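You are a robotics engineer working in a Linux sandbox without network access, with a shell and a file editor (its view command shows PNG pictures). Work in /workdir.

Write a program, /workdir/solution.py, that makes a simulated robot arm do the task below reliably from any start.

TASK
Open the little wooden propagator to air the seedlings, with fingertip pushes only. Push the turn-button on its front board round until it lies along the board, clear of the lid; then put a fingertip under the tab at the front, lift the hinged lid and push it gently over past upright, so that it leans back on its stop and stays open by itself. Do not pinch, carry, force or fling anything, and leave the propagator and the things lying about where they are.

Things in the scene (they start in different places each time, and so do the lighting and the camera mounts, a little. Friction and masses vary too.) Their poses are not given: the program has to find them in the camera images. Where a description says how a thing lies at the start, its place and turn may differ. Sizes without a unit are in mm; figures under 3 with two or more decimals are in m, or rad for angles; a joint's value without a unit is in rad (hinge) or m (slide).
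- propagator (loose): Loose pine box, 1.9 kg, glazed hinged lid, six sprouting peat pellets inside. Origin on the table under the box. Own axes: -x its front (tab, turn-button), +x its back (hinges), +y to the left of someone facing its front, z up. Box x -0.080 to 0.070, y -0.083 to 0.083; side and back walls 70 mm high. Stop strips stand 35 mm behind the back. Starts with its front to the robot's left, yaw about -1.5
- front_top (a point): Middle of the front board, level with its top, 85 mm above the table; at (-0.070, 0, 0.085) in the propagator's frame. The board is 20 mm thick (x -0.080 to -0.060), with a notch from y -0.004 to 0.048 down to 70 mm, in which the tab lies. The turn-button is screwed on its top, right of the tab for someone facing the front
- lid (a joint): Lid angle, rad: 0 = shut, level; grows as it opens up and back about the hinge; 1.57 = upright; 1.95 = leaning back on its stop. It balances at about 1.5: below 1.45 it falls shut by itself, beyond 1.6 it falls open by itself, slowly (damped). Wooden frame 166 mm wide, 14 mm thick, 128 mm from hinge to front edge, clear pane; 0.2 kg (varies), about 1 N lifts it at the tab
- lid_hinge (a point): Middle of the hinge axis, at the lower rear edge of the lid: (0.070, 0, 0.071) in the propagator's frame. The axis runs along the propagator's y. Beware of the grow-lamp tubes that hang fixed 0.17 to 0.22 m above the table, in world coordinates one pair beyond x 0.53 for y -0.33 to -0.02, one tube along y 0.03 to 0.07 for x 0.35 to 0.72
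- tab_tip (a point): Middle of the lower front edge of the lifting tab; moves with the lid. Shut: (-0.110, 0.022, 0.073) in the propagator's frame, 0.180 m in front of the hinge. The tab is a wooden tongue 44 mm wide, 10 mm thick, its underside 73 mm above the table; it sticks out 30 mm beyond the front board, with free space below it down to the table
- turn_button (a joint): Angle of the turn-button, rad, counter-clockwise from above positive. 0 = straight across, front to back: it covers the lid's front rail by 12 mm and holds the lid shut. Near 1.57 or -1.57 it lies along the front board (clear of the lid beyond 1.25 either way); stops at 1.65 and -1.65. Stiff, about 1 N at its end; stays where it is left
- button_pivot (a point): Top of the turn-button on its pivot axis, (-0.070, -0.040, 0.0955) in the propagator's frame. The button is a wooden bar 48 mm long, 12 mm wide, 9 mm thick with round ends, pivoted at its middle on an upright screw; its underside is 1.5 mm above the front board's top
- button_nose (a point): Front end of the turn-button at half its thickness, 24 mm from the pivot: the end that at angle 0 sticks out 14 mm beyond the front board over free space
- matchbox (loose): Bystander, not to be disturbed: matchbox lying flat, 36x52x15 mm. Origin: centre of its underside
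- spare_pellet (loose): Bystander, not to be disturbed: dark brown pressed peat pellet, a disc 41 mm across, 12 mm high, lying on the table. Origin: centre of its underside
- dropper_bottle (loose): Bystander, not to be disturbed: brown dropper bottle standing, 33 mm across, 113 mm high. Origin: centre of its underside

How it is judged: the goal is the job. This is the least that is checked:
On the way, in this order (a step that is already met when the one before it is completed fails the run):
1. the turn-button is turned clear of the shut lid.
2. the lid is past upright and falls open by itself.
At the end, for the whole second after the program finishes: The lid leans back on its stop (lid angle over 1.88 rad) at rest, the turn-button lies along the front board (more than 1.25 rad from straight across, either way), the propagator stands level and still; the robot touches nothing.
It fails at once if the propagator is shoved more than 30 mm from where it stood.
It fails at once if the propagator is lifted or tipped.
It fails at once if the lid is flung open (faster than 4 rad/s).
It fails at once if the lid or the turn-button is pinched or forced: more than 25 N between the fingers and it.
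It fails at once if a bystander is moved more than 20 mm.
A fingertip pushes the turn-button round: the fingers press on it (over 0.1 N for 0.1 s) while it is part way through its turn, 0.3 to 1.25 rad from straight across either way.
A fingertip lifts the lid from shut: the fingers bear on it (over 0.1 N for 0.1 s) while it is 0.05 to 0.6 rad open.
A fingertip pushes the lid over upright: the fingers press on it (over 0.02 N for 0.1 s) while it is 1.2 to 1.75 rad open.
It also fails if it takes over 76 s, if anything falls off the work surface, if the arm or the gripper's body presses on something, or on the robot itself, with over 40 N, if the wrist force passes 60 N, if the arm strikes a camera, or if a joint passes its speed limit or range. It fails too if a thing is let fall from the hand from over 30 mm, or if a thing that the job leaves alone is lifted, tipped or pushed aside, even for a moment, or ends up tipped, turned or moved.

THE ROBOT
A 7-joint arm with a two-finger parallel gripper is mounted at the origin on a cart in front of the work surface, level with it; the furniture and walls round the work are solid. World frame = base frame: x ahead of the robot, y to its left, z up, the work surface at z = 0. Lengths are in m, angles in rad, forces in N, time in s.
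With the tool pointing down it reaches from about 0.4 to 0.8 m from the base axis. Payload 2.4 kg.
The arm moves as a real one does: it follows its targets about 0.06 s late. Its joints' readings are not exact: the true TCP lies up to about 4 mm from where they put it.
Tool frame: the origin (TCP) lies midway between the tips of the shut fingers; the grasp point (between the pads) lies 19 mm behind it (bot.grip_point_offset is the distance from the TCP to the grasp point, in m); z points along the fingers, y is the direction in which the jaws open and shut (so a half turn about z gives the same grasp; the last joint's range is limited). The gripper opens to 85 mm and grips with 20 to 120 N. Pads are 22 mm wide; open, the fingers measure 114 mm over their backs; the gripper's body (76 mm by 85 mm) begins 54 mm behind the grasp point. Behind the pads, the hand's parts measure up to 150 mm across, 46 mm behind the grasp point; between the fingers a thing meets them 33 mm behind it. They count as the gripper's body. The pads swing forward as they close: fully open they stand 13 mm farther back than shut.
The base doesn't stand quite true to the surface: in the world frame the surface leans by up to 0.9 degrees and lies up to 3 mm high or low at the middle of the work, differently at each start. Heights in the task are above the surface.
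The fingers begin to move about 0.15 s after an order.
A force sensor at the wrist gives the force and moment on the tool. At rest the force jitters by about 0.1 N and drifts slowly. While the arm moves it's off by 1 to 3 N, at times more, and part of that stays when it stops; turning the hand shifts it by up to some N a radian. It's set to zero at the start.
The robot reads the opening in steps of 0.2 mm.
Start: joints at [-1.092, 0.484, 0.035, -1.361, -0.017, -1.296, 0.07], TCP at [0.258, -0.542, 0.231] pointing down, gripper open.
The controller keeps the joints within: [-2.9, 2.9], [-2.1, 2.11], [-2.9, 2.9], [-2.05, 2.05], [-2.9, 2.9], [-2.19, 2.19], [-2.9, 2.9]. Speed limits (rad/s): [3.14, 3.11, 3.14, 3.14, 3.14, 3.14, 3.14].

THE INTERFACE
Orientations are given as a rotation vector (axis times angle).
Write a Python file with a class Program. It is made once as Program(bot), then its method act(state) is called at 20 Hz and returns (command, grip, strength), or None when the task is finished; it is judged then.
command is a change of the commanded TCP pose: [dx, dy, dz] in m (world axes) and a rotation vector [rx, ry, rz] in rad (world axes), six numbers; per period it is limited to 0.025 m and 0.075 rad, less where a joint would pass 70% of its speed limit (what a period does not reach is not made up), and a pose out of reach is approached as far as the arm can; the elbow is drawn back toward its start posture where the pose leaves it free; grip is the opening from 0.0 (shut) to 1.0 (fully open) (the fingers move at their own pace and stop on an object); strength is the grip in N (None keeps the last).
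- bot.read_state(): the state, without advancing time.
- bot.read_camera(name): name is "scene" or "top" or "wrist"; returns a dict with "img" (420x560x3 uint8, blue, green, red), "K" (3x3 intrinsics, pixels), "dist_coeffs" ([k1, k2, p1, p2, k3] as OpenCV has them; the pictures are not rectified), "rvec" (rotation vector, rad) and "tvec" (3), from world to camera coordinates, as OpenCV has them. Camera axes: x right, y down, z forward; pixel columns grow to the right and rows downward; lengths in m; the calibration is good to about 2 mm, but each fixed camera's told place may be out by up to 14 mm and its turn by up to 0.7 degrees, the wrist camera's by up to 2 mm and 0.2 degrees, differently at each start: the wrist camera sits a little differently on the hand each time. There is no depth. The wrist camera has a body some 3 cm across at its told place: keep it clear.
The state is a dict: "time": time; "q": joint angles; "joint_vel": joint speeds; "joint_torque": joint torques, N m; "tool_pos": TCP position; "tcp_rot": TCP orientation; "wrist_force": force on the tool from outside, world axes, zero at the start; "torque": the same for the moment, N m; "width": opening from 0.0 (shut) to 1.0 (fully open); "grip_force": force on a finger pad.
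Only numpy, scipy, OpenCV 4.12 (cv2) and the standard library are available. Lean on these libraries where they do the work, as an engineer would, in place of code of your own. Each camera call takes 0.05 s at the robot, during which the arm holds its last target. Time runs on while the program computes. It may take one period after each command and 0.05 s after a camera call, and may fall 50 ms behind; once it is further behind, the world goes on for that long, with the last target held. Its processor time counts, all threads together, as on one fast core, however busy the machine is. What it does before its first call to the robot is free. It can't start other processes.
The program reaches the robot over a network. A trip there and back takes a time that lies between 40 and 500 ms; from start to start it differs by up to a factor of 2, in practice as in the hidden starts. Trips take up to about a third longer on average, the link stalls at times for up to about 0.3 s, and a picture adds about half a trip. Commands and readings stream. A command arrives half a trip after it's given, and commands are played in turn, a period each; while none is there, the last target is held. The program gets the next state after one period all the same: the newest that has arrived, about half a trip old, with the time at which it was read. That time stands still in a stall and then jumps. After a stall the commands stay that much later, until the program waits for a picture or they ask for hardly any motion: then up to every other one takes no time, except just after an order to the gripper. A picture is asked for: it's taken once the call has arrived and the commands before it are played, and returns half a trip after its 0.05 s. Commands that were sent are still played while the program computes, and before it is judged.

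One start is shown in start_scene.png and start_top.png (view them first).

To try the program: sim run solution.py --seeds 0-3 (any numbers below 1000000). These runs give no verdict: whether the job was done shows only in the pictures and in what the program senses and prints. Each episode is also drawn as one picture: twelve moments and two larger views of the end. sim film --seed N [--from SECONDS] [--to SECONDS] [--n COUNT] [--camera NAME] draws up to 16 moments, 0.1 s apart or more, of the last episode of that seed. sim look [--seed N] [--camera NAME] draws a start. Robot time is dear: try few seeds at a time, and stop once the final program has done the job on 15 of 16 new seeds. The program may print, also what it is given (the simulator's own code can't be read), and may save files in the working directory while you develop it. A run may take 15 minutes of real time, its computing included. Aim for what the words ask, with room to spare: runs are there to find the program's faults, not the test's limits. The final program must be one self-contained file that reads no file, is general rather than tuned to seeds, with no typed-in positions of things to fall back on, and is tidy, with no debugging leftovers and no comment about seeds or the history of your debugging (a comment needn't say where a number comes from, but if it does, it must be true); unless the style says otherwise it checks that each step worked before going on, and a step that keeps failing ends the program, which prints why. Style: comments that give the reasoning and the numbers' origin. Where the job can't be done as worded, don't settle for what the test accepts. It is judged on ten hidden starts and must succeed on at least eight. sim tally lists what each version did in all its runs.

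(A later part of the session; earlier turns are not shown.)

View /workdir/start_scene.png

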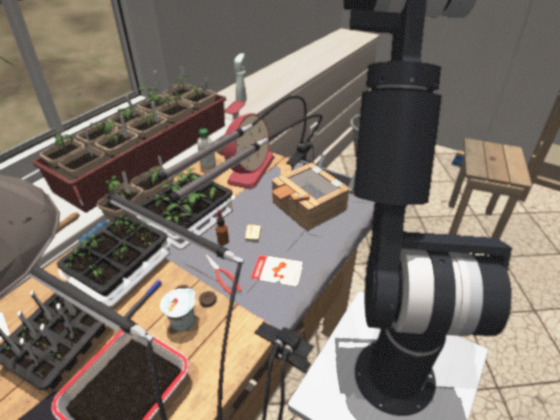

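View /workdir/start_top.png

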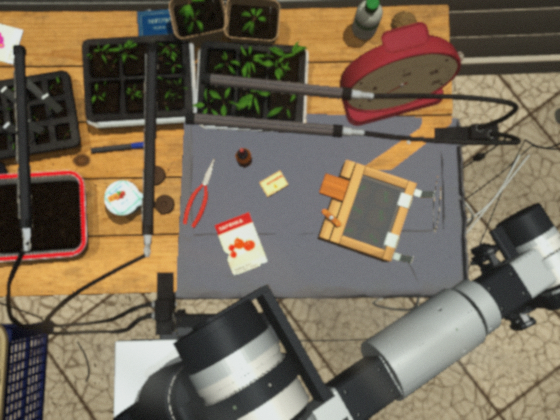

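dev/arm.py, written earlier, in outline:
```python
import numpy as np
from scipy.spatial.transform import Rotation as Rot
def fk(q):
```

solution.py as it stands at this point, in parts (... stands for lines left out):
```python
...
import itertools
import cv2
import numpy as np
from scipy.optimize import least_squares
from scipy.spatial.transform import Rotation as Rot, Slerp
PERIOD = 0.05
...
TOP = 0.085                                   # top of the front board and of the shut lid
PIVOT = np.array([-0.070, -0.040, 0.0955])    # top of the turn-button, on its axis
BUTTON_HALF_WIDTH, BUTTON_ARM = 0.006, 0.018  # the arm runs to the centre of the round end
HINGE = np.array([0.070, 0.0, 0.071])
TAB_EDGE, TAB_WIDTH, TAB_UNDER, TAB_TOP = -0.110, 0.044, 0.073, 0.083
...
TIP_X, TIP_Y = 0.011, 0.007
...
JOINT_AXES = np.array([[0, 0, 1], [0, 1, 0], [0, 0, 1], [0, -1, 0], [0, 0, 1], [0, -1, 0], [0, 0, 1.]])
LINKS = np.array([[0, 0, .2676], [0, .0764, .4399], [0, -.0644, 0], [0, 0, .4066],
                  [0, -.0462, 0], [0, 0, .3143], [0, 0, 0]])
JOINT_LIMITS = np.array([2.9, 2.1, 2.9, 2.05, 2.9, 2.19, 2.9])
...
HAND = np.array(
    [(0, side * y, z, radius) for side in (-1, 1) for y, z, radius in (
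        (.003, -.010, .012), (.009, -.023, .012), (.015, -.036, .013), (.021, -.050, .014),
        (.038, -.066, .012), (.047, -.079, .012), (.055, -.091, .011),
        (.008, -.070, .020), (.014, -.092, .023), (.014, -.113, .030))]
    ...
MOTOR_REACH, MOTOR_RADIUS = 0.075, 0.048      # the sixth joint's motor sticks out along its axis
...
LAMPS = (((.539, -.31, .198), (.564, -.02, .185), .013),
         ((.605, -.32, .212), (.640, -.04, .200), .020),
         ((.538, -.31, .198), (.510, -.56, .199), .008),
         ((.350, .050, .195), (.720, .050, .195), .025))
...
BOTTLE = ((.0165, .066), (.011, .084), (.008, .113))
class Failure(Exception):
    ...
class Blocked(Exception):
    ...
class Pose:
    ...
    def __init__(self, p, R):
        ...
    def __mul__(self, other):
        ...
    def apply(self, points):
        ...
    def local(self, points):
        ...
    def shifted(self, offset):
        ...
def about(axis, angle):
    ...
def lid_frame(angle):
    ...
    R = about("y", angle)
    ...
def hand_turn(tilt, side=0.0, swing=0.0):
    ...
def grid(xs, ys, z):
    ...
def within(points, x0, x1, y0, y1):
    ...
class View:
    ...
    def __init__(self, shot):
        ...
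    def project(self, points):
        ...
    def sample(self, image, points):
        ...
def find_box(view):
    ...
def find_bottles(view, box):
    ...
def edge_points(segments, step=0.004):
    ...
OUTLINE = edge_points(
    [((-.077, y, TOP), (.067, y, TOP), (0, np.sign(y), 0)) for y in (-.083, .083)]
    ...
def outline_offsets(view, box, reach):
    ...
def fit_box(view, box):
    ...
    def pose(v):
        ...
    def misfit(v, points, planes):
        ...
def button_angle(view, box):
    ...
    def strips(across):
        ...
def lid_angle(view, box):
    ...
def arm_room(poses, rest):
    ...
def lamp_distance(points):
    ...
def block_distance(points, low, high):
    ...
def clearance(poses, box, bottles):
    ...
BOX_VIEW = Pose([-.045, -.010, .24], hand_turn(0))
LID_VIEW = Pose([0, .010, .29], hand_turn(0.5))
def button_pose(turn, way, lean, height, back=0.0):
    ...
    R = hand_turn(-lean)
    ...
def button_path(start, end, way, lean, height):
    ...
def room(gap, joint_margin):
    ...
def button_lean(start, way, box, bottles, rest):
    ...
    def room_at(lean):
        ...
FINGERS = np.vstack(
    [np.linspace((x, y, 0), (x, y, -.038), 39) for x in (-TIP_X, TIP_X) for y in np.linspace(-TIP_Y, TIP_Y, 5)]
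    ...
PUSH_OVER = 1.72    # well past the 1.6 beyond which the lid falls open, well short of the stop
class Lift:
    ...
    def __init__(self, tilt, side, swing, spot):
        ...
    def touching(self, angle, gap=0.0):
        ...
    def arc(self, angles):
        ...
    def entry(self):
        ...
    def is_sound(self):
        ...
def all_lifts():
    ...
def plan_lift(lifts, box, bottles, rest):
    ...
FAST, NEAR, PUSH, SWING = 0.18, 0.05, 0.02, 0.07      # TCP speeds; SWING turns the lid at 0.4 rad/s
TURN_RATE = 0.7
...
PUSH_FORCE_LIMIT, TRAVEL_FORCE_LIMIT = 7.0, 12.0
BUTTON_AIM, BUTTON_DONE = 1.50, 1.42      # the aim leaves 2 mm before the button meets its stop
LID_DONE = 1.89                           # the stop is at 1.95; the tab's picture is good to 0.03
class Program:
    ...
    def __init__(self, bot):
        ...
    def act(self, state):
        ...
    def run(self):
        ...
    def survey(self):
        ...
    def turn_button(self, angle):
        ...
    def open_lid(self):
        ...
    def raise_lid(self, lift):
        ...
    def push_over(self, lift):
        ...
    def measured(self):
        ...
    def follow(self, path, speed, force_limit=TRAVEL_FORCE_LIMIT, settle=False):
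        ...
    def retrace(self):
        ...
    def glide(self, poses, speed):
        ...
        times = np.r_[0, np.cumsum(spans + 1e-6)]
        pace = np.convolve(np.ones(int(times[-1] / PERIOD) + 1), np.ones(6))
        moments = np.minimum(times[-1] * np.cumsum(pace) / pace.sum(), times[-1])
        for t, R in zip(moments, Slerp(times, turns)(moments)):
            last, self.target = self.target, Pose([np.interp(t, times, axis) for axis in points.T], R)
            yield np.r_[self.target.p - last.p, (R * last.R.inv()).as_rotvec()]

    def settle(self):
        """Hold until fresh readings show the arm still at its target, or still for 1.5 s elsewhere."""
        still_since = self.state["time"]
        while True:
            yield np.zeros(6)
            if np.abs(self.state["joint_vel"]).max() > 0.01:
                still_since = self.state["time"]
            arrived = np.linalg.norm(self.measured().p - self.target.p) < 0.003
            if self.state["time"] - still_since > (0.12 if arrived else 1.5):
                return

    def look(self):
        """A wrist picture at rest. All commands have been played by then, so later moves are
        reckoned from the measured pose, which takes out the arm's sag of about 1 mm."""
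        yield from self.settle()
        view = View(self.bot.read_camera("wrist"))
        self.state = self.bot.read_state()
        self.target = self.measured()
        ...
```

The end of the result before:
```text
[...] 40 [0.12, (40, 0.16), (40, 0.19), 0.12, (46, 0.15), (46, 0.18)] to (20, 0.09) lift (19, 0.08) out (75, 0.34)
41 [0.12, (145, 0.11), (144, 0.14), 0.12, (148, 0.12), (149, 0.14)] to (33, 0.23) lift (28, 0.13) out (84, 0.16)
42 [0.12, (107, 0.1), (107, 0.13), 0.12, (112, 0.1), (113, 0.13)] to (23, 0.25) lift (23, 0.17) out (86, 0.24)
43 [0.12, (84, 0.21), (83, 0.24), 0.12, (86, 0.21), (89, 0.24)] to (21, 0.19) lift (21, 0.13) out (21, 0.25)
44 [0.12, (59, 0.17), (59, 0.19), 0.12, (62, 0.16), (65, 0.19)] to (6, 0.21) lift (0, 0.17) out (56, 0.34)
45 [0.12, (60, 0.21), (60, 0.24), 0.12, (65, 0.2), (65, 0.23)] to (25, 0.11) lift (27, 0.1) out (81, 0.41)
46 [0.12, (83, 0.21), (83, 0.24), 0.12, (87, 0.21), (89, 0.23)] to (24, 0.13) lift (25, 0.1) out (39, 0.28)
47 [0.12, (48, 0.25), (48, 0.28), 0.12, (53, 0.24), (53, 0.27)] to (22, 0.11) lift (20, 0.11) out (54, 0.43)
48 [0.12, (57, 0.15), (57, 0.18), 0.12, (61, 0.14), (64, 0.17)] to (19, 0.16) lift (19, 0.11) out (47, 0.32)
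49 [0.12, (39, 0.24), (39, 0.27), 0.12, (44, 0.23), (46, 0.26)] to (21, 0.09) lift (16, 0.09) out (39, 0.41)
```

```bash
cd /workdir; mkdir -p dev/logs; cat > dev/wrap.py <<'E'

import pickle, os
np.set_printoptions(precision=4,suppress=True,linewidth=160)
_P=Program
class Spy:
    def __init__(s,bot): s.b=bot; s.shots=[]
    def read_state(s): return s.b.read_state()
    def read_camera(s,n):
        c=s.b.read_camera(n); s.shots.append((n,c,s.b.read_state())); return c
class Program(_P):
    def __init__(s,bot):
        s.spy=Spy(bot); super().__init__(s.spy); s.log=[]; s.boxes=[]; s.segs=[]
    def follow(s,path,speed,*a,**k):
        i=len(s.log)
        try: yield from super().follow(path,speed,*a,**k)
        finally:
            F=np.array([l[0]['wrist_force'] for l in s.log[i-1:]]); s.segs.append((i,len(s.log),round(s.state['time'],1),round(float(np.linalg.norm(F-F[0],axis=1).max()),1)))
    def survey(s):
        a=yield from super().survey()
        s.boxes.append((len(s.spy.shots)-1,s.box.p,s.box.R.as_rotvec()))
        print('t %.1f'%s.state['time'],'box',s.box.p,s.box.R.as_euler('xyz'),getattr(s.box,'fit',''),'button %.2f'%a,getattr(button_angle,'c',''))
        return a
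    def act(s,st):
        s.log.append((st,None if s.target is None else (s.target.p,s.target.R.as_rotvec())))
        r=super().act(st)
        if r is None:
            print('plan',getattr(s,'plan',0),'bottles',np.array(s.bottles).reshape(-1,3)[:,:2].tolist())
            print('segs',[x[2:] for x in s.segs],'min q4',min(l[0]['q'][3] for l in s.log))
            f='dev/logs/%.0f_%.0f.pkl'%(s.boxes[0][1][0]*1e4,-s.boxes[0][1][1]*1e4) if s.boxes else 'dev/logs/none.pkl'; print(f)
            pickle.dump((s.log,s.spy.shots,s.boxes,s.segs),open(f,'wb'))
        return r
E
cat > dev/go.sh <<'E'
cat solution.py dev/wrap.py > dev/trial.py; sim run dev/trial.py --seeds $1
E
cat > dev/show.py <<'E'
import pickle,sys,cv2,numpy as np,glob,os
fs=sorted(glob.glob('dev/logs/*.pkl'),key=os.path.getmtime)[-int(sys.argv[1]):]; rows=[]
for f in fs:
    sh=pickle.load(open(f,'rb'))[1]; I=[x[1]['img'] for x in sh[1:]]; I=I[:3]+I[-1:]; I+=[sh[0][1]['img']]*(4-len(I))
    rows.append(cv2.resize(np.hstack(I),None,fx=.75,fy=.75,interpolation=cv2.INTER_AREA))
cv2.imwrite('m.png',np.vstack(rows))
E
time sh dev/go.sh 22; python3 dev/show.py 1
```

View /workdir/m.png

```text
seed 22: ran (39.52 s, 0.97 s of it while the program computed)
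  peaks (forces smoothed over 0.04 s; joint_speed as a share of its limit): {'wrist_N': 1.97, 'joint_speed': 0.31}
  printed:
    t 3.1 box [ 0.432  -0.37   -0.0039] [-0.0043 -0.0195 -1.584 ] (124, 124) button -0.03 0.12242174
    t 10.9 box [ 0.4318 -0.3704 -0.0035] [-0.0065 -0.0248 -1.5824] (123, 121) button -1.46 0.10260095
    Button at -1.46 rad.
    mid 0.51 0.05856868
    lid 1.96 0.065361306
    lid 1.97 0.06502855
    Done: the button lies along the board and the lid rests on its stop.
    plan (array([ 0.52, -0.12,  0.12]), array([-0.1 ,  0.01]), np.float64(0.019025735829410115), np.float64(0.11184253215810336)) bottles [[-0.27199999999999996, 0.09200000000000028]]
    segs [(2.3, 1.8), (4.3, 1.5), (5.2, 1.4), (8.0, 2.4), (9.1, 1.8), (10.1, 1.3), (12.4, 2.0), (13.8, 2.1), (23.0, 1.6), (24.7, 1.2), (26.0, 1.1), (31.9, 2.1), (33.4, 1.0)] min q4 -1.973906945262141
    dev/logs/4320_3700.pkl
seed 22 drawn, picture: /workdir/pics/film_5_22.png
1 run

real	1m25.701s
user	0m0.058s
sys	0m0.028s
```

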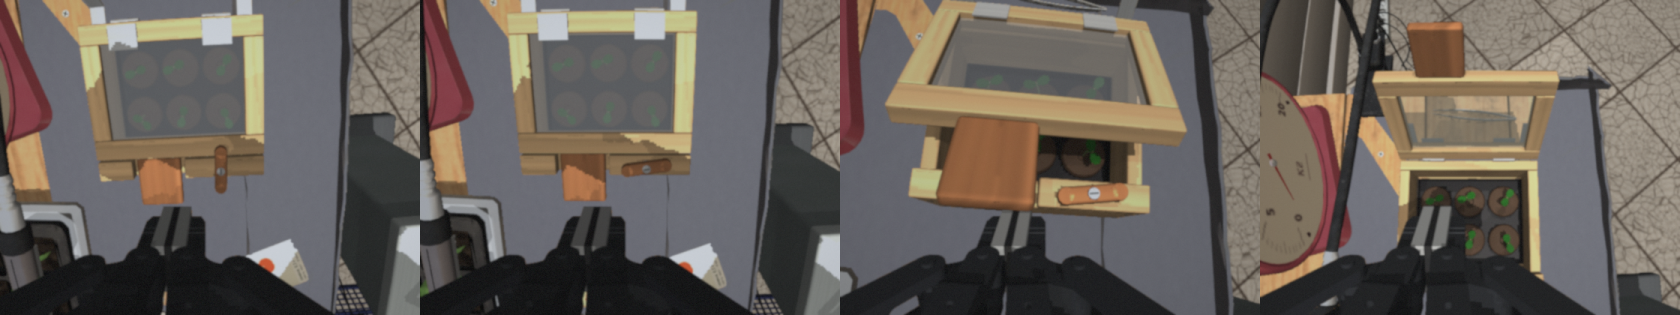

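```bash
cd /workdir; cat > dev/t8.py <<'E'
import sys,pickle; sys.path.insert(0,'.')
from solution import *
np.set_printoptions(precision=4,suppress=True,linewidth=170)
log,shots,boxes,segs=pickle.load(open(sys.argv[1],'rb')); b=Pose(boxes[-1][1],Rot.from_rotvec(boxes[-1][2])); print(segs)
for st,t in log[segs[7][1]:segs[11][1]:6]: print(round(st['time'],2),b.local(st['tool_pos']),((st['tool_pos']-t[0])*1000).round(1),np.abs(st['joint_vel']).max().round(4),np.abs(st['joint_vel']).argmax(),b.R.inv().apply(st['wrist_force']).round(1))
v=View(shots[3][1]); st=shots[3][2]; P=Pose(st['tool_pos'],Rot.from_rotvec(st['tcp_rot']))
im=cv2.resize((255*(v.bgr/255)**.6).astype(np.uint8)[140:380,100:400],None,fx=4,fy=4,interpolation=cv2.INTER_CUBIC)
for p in v.project(P.apply(FINGERS[FINGERS[:,0]>0])): cv2.circle(im,tuple(((p-[100,140]+.5)*4).astype(int).tolist()),1,(0,255,0))
c=np.array(list(itertools.product((TAB_EDGE, -.06), (0, TAB_WIDTH), (TAB_UNDER, TAB_TOP))))
for p in v.project(b.apply(lid_frame(.5).apply(c))): cv2.circle(im,tuple(((p-[100,140]+.5)*4).astype(int).tolist()),4,(255,0,0),-1)
cv2.imwrite('z.png',im)
E
python3 dev/t8.py dev/logs/4320_3700.pkl
```

View /workdir/z.png

View /workdir/pics/film_5_22.png

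```text
[(1, 36, 2.3, 1.8), (44, 65, 4.3, 1.5), (65, 83, 5.2, 1.4), (83, 138, 8.0, 2.4), (138, 159, 9.1, 1.8), (159, 179, 10.1, 1.3), (188, 209, 12.4, 2.0), (209, 237, 13.8, 2.1), (237, 422, 23.0, 1.6), (422, 455, 24.7, 1.2), (455, 482, 26.0, 1.1), (491, 592, 31.9, 2.1), (592, 622, 33.4, 1.0)]
13.83 [-0.1519  0.0138  0.124 ] [-0.   0.5  9.4] 0.1723 5 [-0.7 -0.4  0.2]
14.1 [-0.1515  0.0138  0.1143] [0.7 5.6 8.7] 0.0455 2 [-0.  -0.3  0.4]
14.38 [-0.1473  0.0137  0.1069] [ 1.6  8.9 14. ] 0.1317 5 [-0.1 -0.4  0.1]
14.73 [-0.1389  0.0125  0.0915] [ 1.2  7.9 11.4] 0.1323 5 [-0.4 -0.6  0.2]
15.03 [-0.1309  0.0114  0.0788] [ 1.   7.4 11.5] 0.1305 5 [-0.6 -0.1  0.2]
15.32 [-0.1235  0.0105  0.0664] [ 1.   7.5 11.8] 0.1299 5 [-0.3 -0.3  0.1]
15.62 [-0.1161  0.0096  0.0536] [0.8 6.2 9.7] 0.1294 5 [ 0.1 -0.5  0.3]
15.91 [-0.1099  0.0081  0.0432] [-0.8  0.5  0.5] 0.0605 5 [-0.2  0.   0.2]
16.23 [-0.109   0.0083  0.0425] [-0.5 -0.4 -0.2] 0.0343 4 [ 0.2 -0.   0. ]
16.54 [-0.1095  0.0088  0.0424] [-0.1  0.  -0.2] 0.0315 4 [-0.1 -0.1  0.1]
16.83 [-0.1095  0.0088  0.0424] [-0.   0.1 -0.2] 0.0278 4 [-0.1 -0.3  0.2]
17.12 [-0.1095  0.0088  0.0424] [-0.   0.1 -0.3] 0.0274 4 [-0.  -0.2  0.2]
17.43 [-0.1095  0.0088  0.0424] [-0.   0.1 -0.2] 0.0262 4 [-0.1 -0.3  0.2]
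17.73 [-0.1095  0.0088  0.0424] [-0.   0.1 -0.2] 0.025 4 [-0.1 -0.2  0.2]
18.02 [-0.1095  0.0088  0.0424] [-0.   0.1 -0.2] 0.0255 4 [-0.  -0.3  0.1]
18.33 [-0.1095  0.0088  0.0424] [-0.   0.1 -0.2] 0.0226 4 [-0.1 -0.1  0.2]
18.64 [-0.1095  0.0088  0.0424] [-0.   0.1 -0.3] 0.0217 4 [ 0.  -0.2  0.2]
18.9 [-0.1095  0.0088  0.0424] [-0.   0.1 -0.2] 0.0201 4 [-0.  -0.1  0.2]
19.2 [-0.1095  0.0088  0.0424] [-0.   0.  -0.2] 0.0066 6 [-0.1 -0.3  0.2]
19.54 [-0.1095  0.0088  0.0424] [-0.   0.  -0.2] 0.0179 4 [-0.1 -0.4  0.2]
19.82 [-0.1095  0.0088  0.0424] [-0.   0.1 -0.2] 0.0164 4 [-0.  -0.3  0.1]
20.12 [-0.1095  0.0088  0.0424] [-0.   0.1 -0.2] 0.0158 4 [-0.1 -0.3  0. ]
20.43 [-0.1095  0.0088  0.0424] [-0.   0.1 -0.2] 0.0152 4 [-0.1 -0.3  0.1]
20.71 [-0.1095  0.0088  0.0424] [-0.   0.1 -0.2] 0.0146 4 [-0.1 -0.2  0.1]
21.02 [-0.1095  0.0088  0.0424] [-0.   0.1 -0.2] 0.0139 4 [ 0.  -0.2  0.2]
21.34 [-0.1095  0.0088  0.0424] [-0.   0.1 -0.2] 0.0138 4 [-0.1 -0.2  0.1]
21.62 [-0.1095  0.0088  0.0424] [-0.   0.1 -0.2] 0.0129 4 [-0.  -0.2  0.2]
21.93 [-0.1095  0.0088  0.0424] [-0.   0.1 -0.2] 0.0115 4 [-0.  -0.1  0.1]
22.24 [-0.1095  0.0088  0.0424] [-0.   0.1 -0.3] 0.0116 4 [-0.2 -0.2  0.2]
22.52 [-0.1095  0.0088  0.0424] [-0.   0.1 -0.2] 0.0115 4 [-0.1 -0.2  0.2]
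22.82 [-0.1095  0.0088  0.0424] [-0.   0.1 -0.3] 0.0102 4 [-0.1 -0.2  0.2]
23.13 [-0.1095  0.0088  0.0424] [-0.   0.  -0.7] 0.0094 4 [-0.2 -0.2  0.1]
23.43 [-0.1095  0.0088  0.0425] [-0.1 -0.1 -5.6] 0.0101 6 [-0.3 -0.3  0.2]
23.7 [-0.1096  0.0086  0.0447] [-0.3 -0.3 -9.3] 0.0468 1 [ 0.2 -0.3  0. ]
24.04 [-0.1097  0.0089  0.0523] [-0.  -0.4 -7.5] 0.0445 5 [ 0.3 -0.3  0.3]
24.32 [-0.11    0.0088  0.0577] [-0.1 -0.1 -8. ] 0.0446 5 [-0.3  0.1 -0.9]
24.63 [-0.1101  0.0089  0.0638] [-0.   0.  -6.1] 0.044 5 [-0.2 -0.5 -0.8]
24.91 [-0.1099  0.0089  0.0689] [-0.1  0.3 -9.8] 0.0263 5 [-0.3 -0.  -0.5]
25.23 [-0.1096  0.0085  0.0738] [ -0.4   2.6 -25.5] 0.1 5 [ 0.1  0.  -1.1]
25.53 [-0.1075  0.009   0.0941] [  0.1   6.  -25.2] 0.141 5 [-1.  -0.2 -0.4]
25.82 [-0.1026  0.0088  0.1134] [ -0.2   8.7 -24.7] 0.1343 5 [-0.4  0.2 -0.7]
26.11 [-0.096   0.0087  0.1316] [ -0.2   4.9 -11.6] 0.1215 5 [-0.8 -0.5 -0.9]
26.43 [-0.0907  0.0088  0.1431] [-0.  -0.2  0. ] 0.0083 2 [ 0.  -0.2 -0.4]
27.1 [-0.091   0.009   0.1429] [-0.7  4.5 -7.2] 0.0027 6 [-0.5 -0.4 -0.5]
27.41 [-0.0863  0.0093  0.1504] [ -2.5  12.1 -16.3] 0.0706 1 [-1.5 -1.6  0. ]
27.71 [-0.0723  0.0118  0.1679] [ -2.1  12.7 -13.5] 0.0694 3 [-1.3 -0.8  0.4]
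27.99 [-0.0584  0.0138  0.1816] [ -2.1  15.  -12.7] 0.0727 0 [-0.7 -1.2 -0.3]
28.32 [-0.0407  0.016   0.1954] [-1.9 15.1 -9.7] 0.0901 0 [-0.5 -0.9  0. ]
28.6 [-0.0244  0.0175  0.2051] [-2.7 17.8 -8.3] 0.1046 0 [-0.6 -0.6 -0.4]
28.88 [-0.0108  0.0192  0.2117] [-2.2 23.8 -8.5] 0.0619 0 [-1.2 -0.3 -0.1]
29.19 [0.0103 0.0206 0.2189] [-0.7 23.  -6.1] 0.1647 0 [-0.3 -0.1  0.6]
29.49 [0.0298 0.0211 0.2239] [-0.2 24.2 -3.3] 0.169 0 [-0.  -0.8 -0.1]
29.7 [0.0438 0.0212 0.2259] [ 0. 31. -1.] 0.17 0 [-0.6  0.1  0.5]
30.11 [0.0693 0.0214 0.2265] [ 0.  17.6  1.3] 0.1683 0 [ 0.  -0.4  0.5]
30.4 [0.0861 0.021  0.2247] [-0.5  0.8 -0. ] 0.07 0 [ 0.3 -0.4  0.4]
30.72 [0.0868 0.022  0.224 ] [ 0.4  0.1 -0.7] 0.0184 4 [ 0.1 -0.2  0.4]
31.01 [0.0873 0.0224 0.225 ] [ 0.8 -0.4  0.3] 0.0112 4 [ 0.  -0.2  0.3]
31.32 [0.0872 0.0215 0.2248] [-0.1 -0.3  0.1] 0.0112 2 [ 0.2 -0.   0.3]
31.59 [0.0872 0.0214 0.2247] [-0.2 -0.3  0. ] 0.0108 2 [ 0.2 -0.2  0.4]
31.9 [0.0872 0.0213 0.2247] [-0.2 -0.3 -0. ] 0.0098 2 [ 0.1 -0.1  0.3]
```

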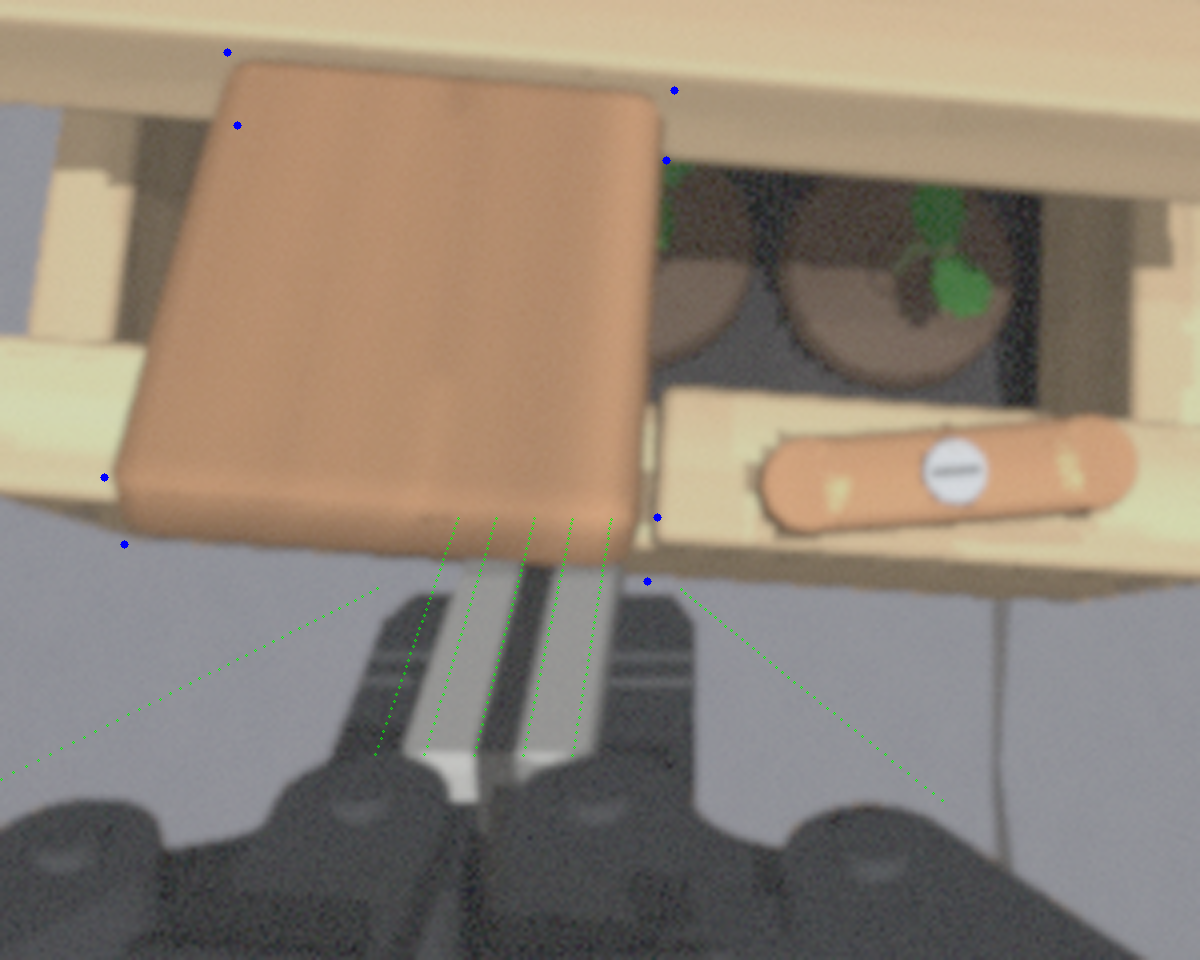

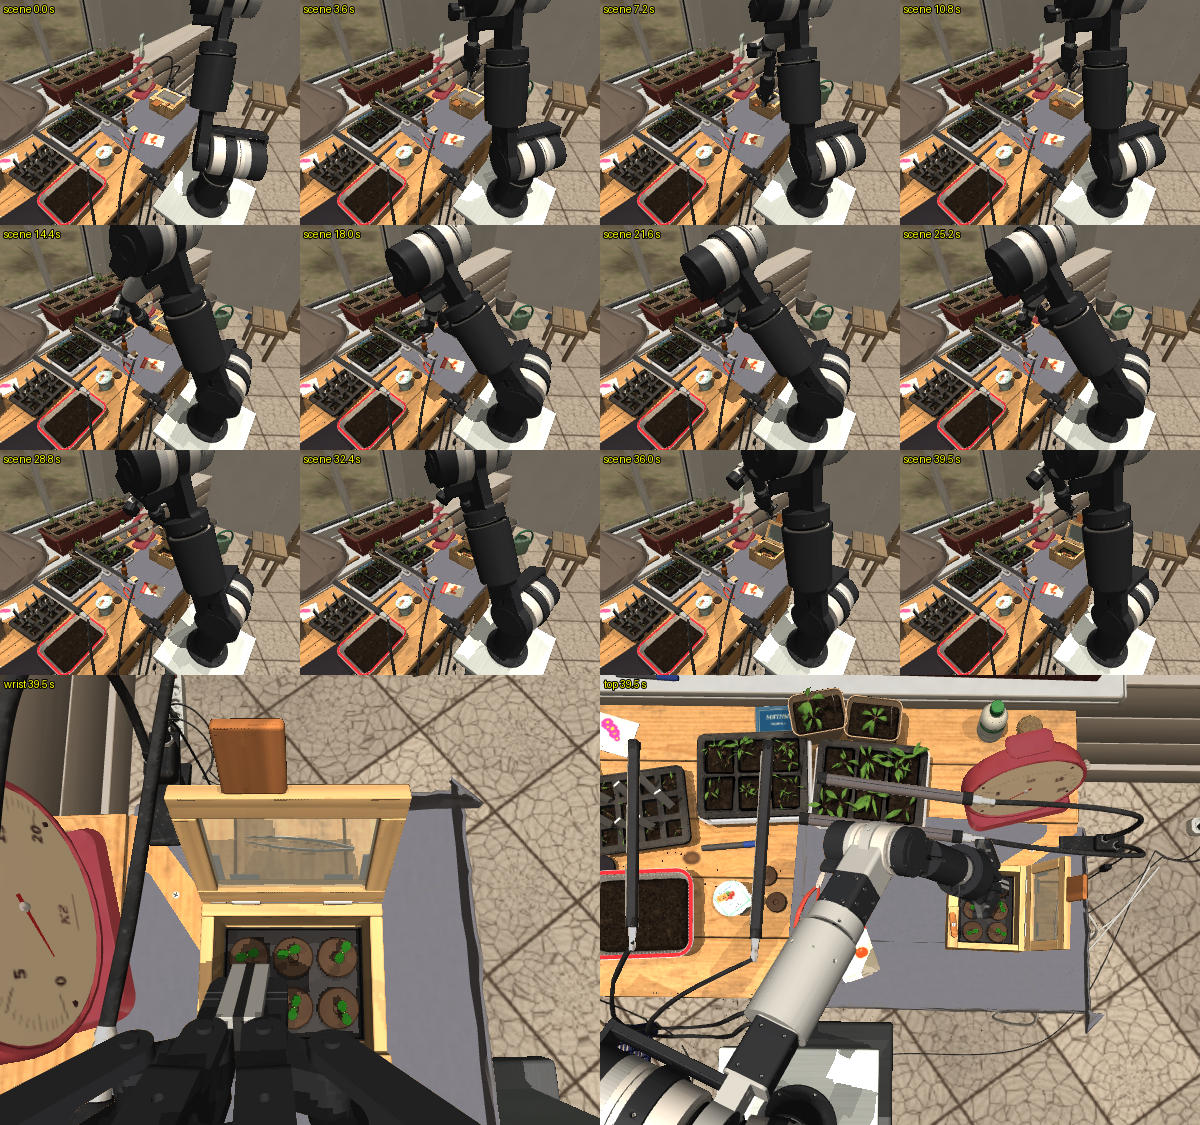

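```bash
cd /workdir; cat > dev/t9.py <<'E'
import sys,pickle; sys.path.insert(0,'.'); sys.path.insert(0,'dev')
from arm import *
np.set_printoptions(precision=3,suppress=True,linewidth=170)
log,shots,boxes,segs=pickle.load(open(sys.argv[1],'rb'))
S=[l[0] for l in log[::20]]; Q=np.array([s['q'] for s in S]); P,R,J=fk(Q)
A=ik(P,R,Q0,np.array([0,1,1,1,1,1,0]),60);B=ik(P,R,Q0,np.ones(7),200)
for s,q,a,b,j in zip(S,Q,A,B,J):
    n=np.linalg.svd(j)[2][-1]; n*=np.sign(n[2])
    print(round(s['time'],1),q,a[[2,3]],b[[2,3]],'null vel %.3f'%(n@s['joint_vel']),'pull %.3f'%(n@(Q0-q)),n)
E
python3 dev/t9.py dev/logs/4320_3700.pkl
```

```text
0.0 [-1.092  0.486  0.035 -1.361 -0.017 -1.297  0.07 ] [ 0.035 -1.361] [ 0.035 -1.361] null vel -0.000 pull -0.000 [-0.488 -0.138  0.728 -0.167 -0.348  0.017  0.253]
1.6 [-0.905  0.397  0.008 -1.483 -0.004 -1.261  0.426] [-0.002 -1.481] [ 0.014 -1.484] null vel -0.011 pull 0.008 [-0.53  -0.142  0.729 -0.16  -0.295  0.016  0.232]
2.6 [-0.607  0.33   0.004 -1.562 -0.002 -1.248  1.024] [-0.028 -1.555] [ 0.045 -1.57 ] null vel -0.015 pull 0.047 [-0.562 -0.141  0.731 -0.155 -0.249  0.013  0.208]
4.1 [-0.598  0.34  -0.01  -1.728  0.053 -1.107  0.974] [-0.046 -1.72 ] [ 0.025 -1.736] null vel -0.018 pull 0.042 [-0.568 -0.142  0.714 -0.154 -0.263  0.024  0.23 ]
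5.1 [-0.6    0.388 -0.014 -1.853  0.105 -0.963  0.909] [-0.049 -1.845] [-0.006 -1.855] null vel -0.018 pull 0.010 [-0.553 -0.141  0.69  -0.155 -0.311  0.04   0.276]
6.1 [-0.591  0.428 -0.02  -1.859  0.112 -0.919  0.904] [-0.043 -1.853] [-0.024 -1.858] null vel -0.017 pull -0.005 [-0.536 -0.141  0.675 -0.156 -0.346  0.046  0.302]
7.1 [-0.569  0.456 -0.015 -1.813  0.112 -0.935  0.933] [-0.029 -1.81 ] [-0.019 -1.812] null vel -0.006 pull -0.006 [-0.524 -0.14   0.673 -0.157 -0.361  0.048  0.309]
8.2 [-0.571  0.478 -0.012 -1.777  0.108 -0.949  0.935] [-0.018 -1.775] [-0.019 -1.775] null vel -0.001 pull -0.009 [-0.515 -0.14   0.672 -0.158 -0.372  0.049  0.314]
9.1 [-0.554  0.433 -0.018 -1.771  0.109 -0.998  0.953] [-0.025 -1.77 ] [ 0.003 -1.776] null vel -0.004 pull 0.027 [-0.533 -0.143  0.688 -0.157 -0.336  0.045  0.287]
10.1 [-0.539  0.347 -0.04  -1.591  0.007 -1.204  1.004] [-0.036 -1.592] [ 0.049 -1.61 ] null vel 0.000 pull 0.104 [-0.555 -0.149  0.724 -0.155 -0.269  0.015  0.221]
12.0 [-0.351  0.288 -0.061 -1.704 -0.197 -1.113  1.231] [-0.126 -1.69 ] [ 0.085 -1.734] null vel -0.046 pull 0.150 [-0.584 -0.149  0.719 -0.15  -0.241 -0.025  0.2  ]
13.0 [ 0.048  0.339 -0.12  -1.898 -0.609 -1.04   1.781] [-0.292 -1.863] [ 0.135 -1.949] null vel -0.071 pull 0.205 [-0.585 -0.16   0.702 -0.142 -0.256 -0.116  0.204]
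14.0 [ 0.094  0.483 -0.187 -1.962 -0.644 -0.855  1.887] [-0.352 -1.926] [-0.228 -1.953] null vel -0.069 pull -0.013 [-0.529 -0.179  0.645 -0.14  -0.378 -0.153  0.292]
15.0 [ 0.097  0.564 -0.249 -1.971 -0.653 -0.745  1.894] [-0.398 -1.937] [-0.785 -1.835] null vel -0.061 pull -0.157 [-0.484 -0.192  0.594 -0.135 -0.458 -0.164  0.347]
16.0 [ 0.089  0.662 -0.308 -1.974 -0.665 -0.628  1.902] [-0.461 -1.934] [-0.805 -1.828] null vel -0.043 pull -0.355 [-0.425 -0.199  0.521 -0.128 -0.544 -0.166  0.41 ]
17.0 [ 0.114  0.673 -0.337 -1.965 -0.632 -0.618  1.878] [-0.461 -1.933] [-0.804 -1.827] null vel -0.049 pull -0.361 [-0.41  -0.204  0.507 -0.127 -0.559 -0.156  0.424]
18.0 [ 0.132  0.683 -0.36  -1.96  -0.606 -0.611  1.858] [-0.461 -1.933] [-0.804 -1.827] null vel -0.041 pull -0.364 [-0.398 -0.208  0.496 -0.126 -0.571 -0.149  0.435]
18.9 [ 0.146  0.69  -0.377 -1.955 -0.586 -0.606  1.843] [-0.461 -1.933] [-0.804 -1.827] null vel -0.036 pull -0.366 [-0.388 -0.211  0.487 -0.126 -0.579 -0.143  0.443]
20.0 [ 0.158  0.697 -0.393 -1.951 -0.568 -0.601  1.829] [-0.461 -1.933] [-0.804 -1.827] null vel -0.029 pull -0.367 [-0.38  -0.214  0.479 -0.125 -0.586 -0.138  0.45 ]
21.0 [ 0.168  0.702 -0.405 -1.948 -0.553 -0.598  1.817] [-0.461 -1.933] [-0.804 -1.827] null vel -0.023 pull -0.368 [-0.373 -0.216  0.473 -0.125 -0.592 -0.133  0.455]
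22.0 [ 0.176  0.707 -0.415 -1.945 -0.54  -0.595  1.807] [-0.461 -1.933] [-0.804 -1.827] null vel -0.021 pull -0.368 [-0.367 -0.217  0.468 -0.124 -0.597 -0.129  0.46 ]
23.0 [ 0.182  0.711 -0.424 -1.943 -0.529 -0.593  1.798] [-0.461 -1.933] [-0.804 -1.827] null vel -0.016 pull -0.368 [-0.362 -0.218  0.463 -0.124 -0.6   -0.126  0.464]
24.0 [ 0.188  0.695 -0.429 -1.939 -0.518 -0.61   1.781] [-0.45  -1.934] [-0.805 -1.828] null vel -0.008 pull -0.325 [-0.369 -0.222  0.474 -0.125 -0.592 -0.125  0.457]
25.0 [ 0.191  0.657 -0.43  -1.933 -0.511 -0.65   1.756] [-0.426 -1.933] [-0.801 -1.828] null vel -0.001 pull -0.236 [-0.388 -0.228  0.502 -0.126 -0.568 -0.127  0.436]
26.0 [ 0.173  0.553 -0.428 -1.897 -0.498 -0.763  1.67 ] [-0.368 -1.91 ] [-0.471 -1.887] null vel 0.001 pull -0.004 [-0.438 -0.236  0.574 -0.13  -0.498 -0.128  0.375]
27.4 [ 0.153  0.515 -0.428 -1.872 -0.499 -0.807  1.627] [-0.35  -1.889] [-0.155 -1.93 ] null vel 0.004 pull 0.076 [-0.456 -0.236  0.599 -0.131 -0.471 -0.127  0.35 ]
28.4 [ 0.089  0.474 -0.45  -1.802 -0.526 -0.839  1.568] [-0.342 -1.824] [-0.083 -1.878] null vel 0.024 pull 0.137 [-0.463 -0.238  0.622 -0.13  -0.453 -0.13   0.321]
29.4 [-0.024  0.479 -0.442 -1.731 -0.545 -0.822  1.495] [-0.346 -1.751] [-0.175 -1.786] null vel 0.035 pull 0.093 [-0.452 -0.233  0.624 -0.132 -0.465 -0.129  0.318]
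30.3 [-0.178  0.515 -0.399 -1.649 -0.526 -0.794  1.38 ] [-0.338 -1.662] [-0.387 -1.652] null vel 0.026 pull 0.004 [-0.431 -0.22   0.617 -0.137 -0.493 -0.119  0.331]
31.3 [-0.195  0.514 -0.384 -1.647 -0.535 -0.794  1.379] [-0.338 -1.657] [-0.402 -1.643] null vel 0.019 pull -0.007 [-0.434 -0.217  0.619 -0.137 -0.49  -0.119  0.328]
32.4 [-0.201  0.509 -0.375 -1.65  -0.543 -0.797  1.386] [-0.338 -1.658] [-0.397 -1.645] null vel 0.023 pull -0.009 [-0.439 -0.215  0.623 -0.138 -0.484 -0.121  0.324]
33.3 [-0.126  0.372 -0.342 -1.669 -0.491 -0.95   1.393] [-0.267 -1.684] [-0.018 -1.735] null vel 0.029 pull 0.216 [-0.514 -0.204  0.683 -0.139 -0.369 -0.099  0.251]
34.3 [-0.127  0.318 -0.307 -1.663 -0.462 -1.015  1.386] [-0.236 -1.677] [ 0.065 -1.737] null vel 0.029 pull 0.287 [-0.545 -0.193  0.701 -0.139 -0.317 -0.085  0.218]
35.4 [-0.141  0.313 -0.29  -1.667 -0.47  -1.017  1.392] [-0.236 -1.678] [ 0.066 -1.738] null vel 0.021 pull 0.277 [-0.55  -0.189  0.703 -0.14  -0.31  -0.084  0.213]
36.4 [-0.151  0.309 -0.277 -1.67  -0.476 -1.018  1.396] [-0.236 -1.678] [ 0.066 -1.738] null vel 0.017 pull 0.270 [-0.553 -0.186  0.704 -0.14  -0.304 -0.084  0.21 ]
```

```bash
cd /workdir; python3 - <<'E'
s=open('solution.py').read()
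def rep(a,b):
    global s
    assert s.count(a)==1,a
    s=s.replace(a,b)
def cut(a,b,new):
    global s
    i=s.index(a); j=s.index(b,i) if b else len(s)
    s=s[:i]+new+s[j:]
cut('    def settle','    def look','''    def settle(self):
        """Hold until fresh readings show the TCP still at its target, or still for 1.5 s elsewhere.
        (The joints are no guide: the elbow drifts on for seconds.)"""
        since, place = self.state["time"], self.measured().p
        while True:
            yield np.zeros(6)
            now, here = self.state["time"], self.measured().p
            if np.linalg.norm(here - place) > 0.0005:
                since, place = now, here
            if now - since > (0.15 if np.linalg.norm(here - self.target.p) < 0.003 else 1.5):
                return

''')
open('solution.py','w').write(s)
s=open('dev/wrap.py').read()
rep("round(float(np.linalg.norm(F-F[0],axis=1).max()),1)))","round(float(np.linalg.norm(F-F[0],axis=1).max()),1))+((round(1000*float(np.linalg.norm(s.measured().p-s.target.p)),1),) if k.get('settle') else ()))")
open('dev/wrap.py','w').write(s)
E
for s in 11 19 44; do sh dev/go.sh $s; done; python3 dev/show.py 3
```

View /workdir/m.png

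```text
seed 11: ran (38.98 s, 1.03 s of it while the program computed)
  peaks (forces smoothed over 0.04 s; joint_speed as a share of its limit): {'wrist_N': 2.78, 'joint_speed': 0.24}
  printed:
    t 3.4 box [ 0.4071 -0.3381 -0.0059] [ 0.0019 -0.0104 -1.7788] (128, 127) button -0.35 0.0936813
    t 11.8 box [ 0.407  -0.3384 -0.006 ] [ 0.0013 -0.0094 -1.7789] (130, 128) button -1.37 0.071476586
    Button at -1.37 rad.
    t 18.5 box [ 0.4073 -0.3383 -0.0061] [ 0.0065 -0.007  -1.7784] (129, 129) button -1.55 0.09140078
    Button at -1.55 rad.
    mid 0.62 0.041528367
    lid 1.95 0.054015383
    lid 1.95 0.052658565
    Done: the button lies along the board and the lid rests on its stop.
    plan (array([ 0.45, -0.8 ,  0.36]), array([-0.1002,  0.01  ]), np.float64(0.0022474853157783657), np.float64(0.05449304810958466)) bottles [[-0.15399999999999986, 0.05200000000000024], [0.01400000000000029, 0.2180000000000004]]
    segs [(2.3, 1.8), (4.5, 1.5), (5.5, 1.3), (8.1, 1.9, 0.4), (9.1, 1.6), (10.1, 1.4), (12.9, 2.1), (13.8, 2.1), (15.4, 2.4, 0.5), (16.5, 3.0), (17.5, 1.5), (20.7, 1.6), (22.1, 1.6), (25.1, 1.1, 0.2), (26.8, 1.2), (28.2, 1.4), (33.7, 2.1, 0.3), (35.3, 1.6)] min q4 -2.022944282055004
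    dev/logs/4071_3381.pkl
seed 11 drawn, picture: /workdir/pics/film_6_11.png
1 run
seed 19: ran (13.65 s, 0.78 s of it while the program computed)
  peaks (forces smoothed over 0.04 s; joint_speed as a share of its limit): {'wrist_N': 2.47, 'joint_speed': 0.24}
  printed:
    t 3.8 box [ 0.4567 -0.3731 -0.004 ] [ 0.0025 -0.0008 -1.9652] (94, 94) button -0.18 0.105963245
    t 11.8 box [ 0.4567 -0.3731 -0.0044] [ 0.0048 -0.0036 -1.966 ] (123, 123) button -1.54 0.09274302
    Button at -1.54 rad.
    Giving up: no room for the hand at the tab between lamp, bottle and the arm's reach
    plan (array([ 0.52, -1.2 ,  0.24]), array([-0.1049,  0.013 ]), np.float64(-0.003335785109601981), np.float64(0.02034572023943415)) bottles [[-0.24799999999999994, -0.05999999999999986]]
    segs [(2.4, 1.9), (5.0, 2.1), (5.9, 1.6), (8.3, 2.3, 0.3), (9.4, 1.8), (10.4, 2.1)] min q4 -1.6922782467339121
    dev/logs/4567_3731.pkl
seed 19 drawn, picture: /workdir/pics/film_7_19.png
1 run
seed 44: ran (30.29 s, 1.07 s of it while the program computed)
  peaks (forces smoothed over 0.04 s; joint_speed as a share of its limit): {'wrist_N': 2.22, 'joint_speed': 0.35}
  printed:
    t 3.7 box [ 0.4291 -0.3558 -0.0011] [ 0.0001 -0.0175 -1.5157] (128, 127) button -0.34 0.10424902
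    t 11.4 box [ 0.4292 -0.3556 -0.0011] [ 0.0031 -0.0151 -1.5153] (128, 128) button -1.47 0.088274404
    Button at -1.47 rad.
    mid 0.51 0.052802235
    lid 1.95 0.04838606
    lid 1.94 0.048681244
    Done: the button lies along the board and the lid rests on its stop.
    plan (array([0.52, 0.  , 0.12]), array([-0.1  ,  0.034]), np.float64(0.0010972061339983193), np.float64(0.15535384682776088)) bottles [[-0.17399999999999988, 0.008000000000000201]]
    segs [(2.4, 2.0), (5.0, 1.3), (5.9, 1.5), (8.4, 2.6, 0.6), (9.4, 1.8), (10.4, 1.6), (12.9, 1.5), (14.3, 1.9), (17.4, 1.2, 0.2), (19.1, 1.8), (20.4, 0.8), (25.6, 2.3, 1.1), (27.1, 1.0)] min q4 -1.9224638874705458
    dev/logs/4291_3558.pkl
seed 44 drawn, picture: /workdir/pics/film_8_44.png
1 run
```

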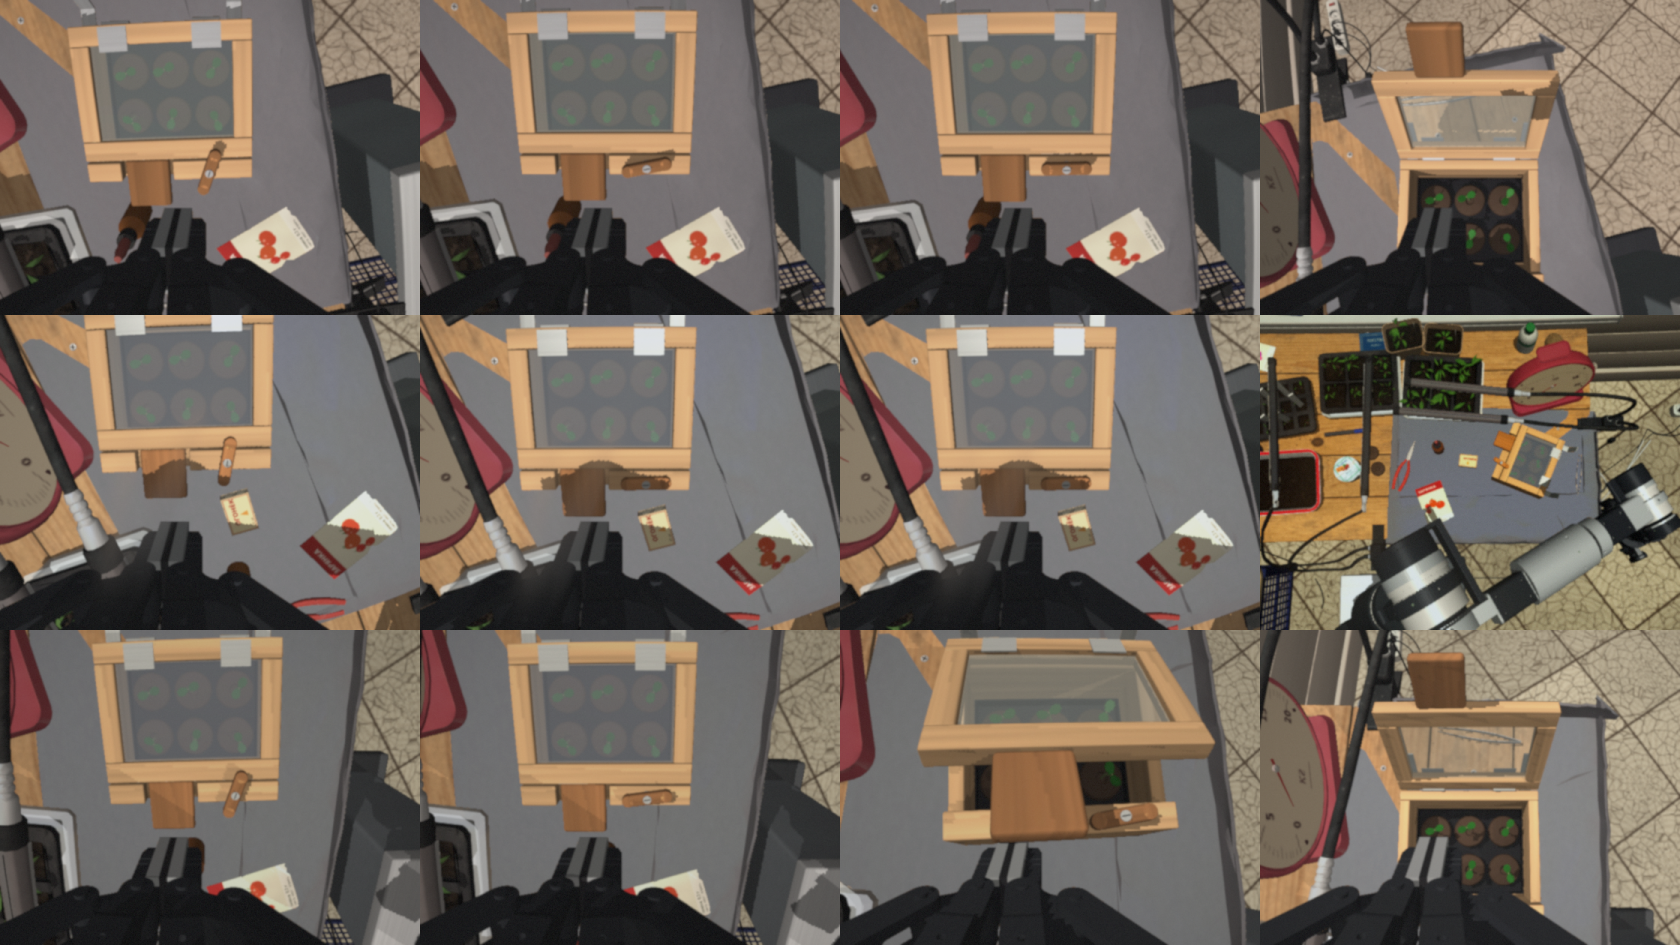

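```bash
cd /workdir; sim film --seed 44 --from 0 --to 30 --n 2 --camera scene; sim film --seed 11 --from 0 --to 38.5 --n 2 --camera scene; sim film --seed 44 --from 16.5 --to 18 --n 2 --camera scene;  python3 -c "
import cv2,glob,os,numpy as np
fs=sorted(glob.glob('pics/part*'),key=os.path.getmtime)[-3:]; R=[]
for f in fs:
    m=cv2.imread(f); a,b=m[150:300,210:360],m[150:300,810:960]; R.append(cv2.resize(np.hstack([a,b,cv2.absdiff(a,b)*2]),None,fx=3.2,fy=3.2,interpolation=cv2.INTER_CUBIC))
cv2.imwrite('m.png',np.vstack(R))"
```

View /workdir/m.png

```text
picture: /workdir/pics/part_3_44.png
picture: /workdir/pics/part_4_11.png
picture: /workdir/pics/part_5_44.png
```

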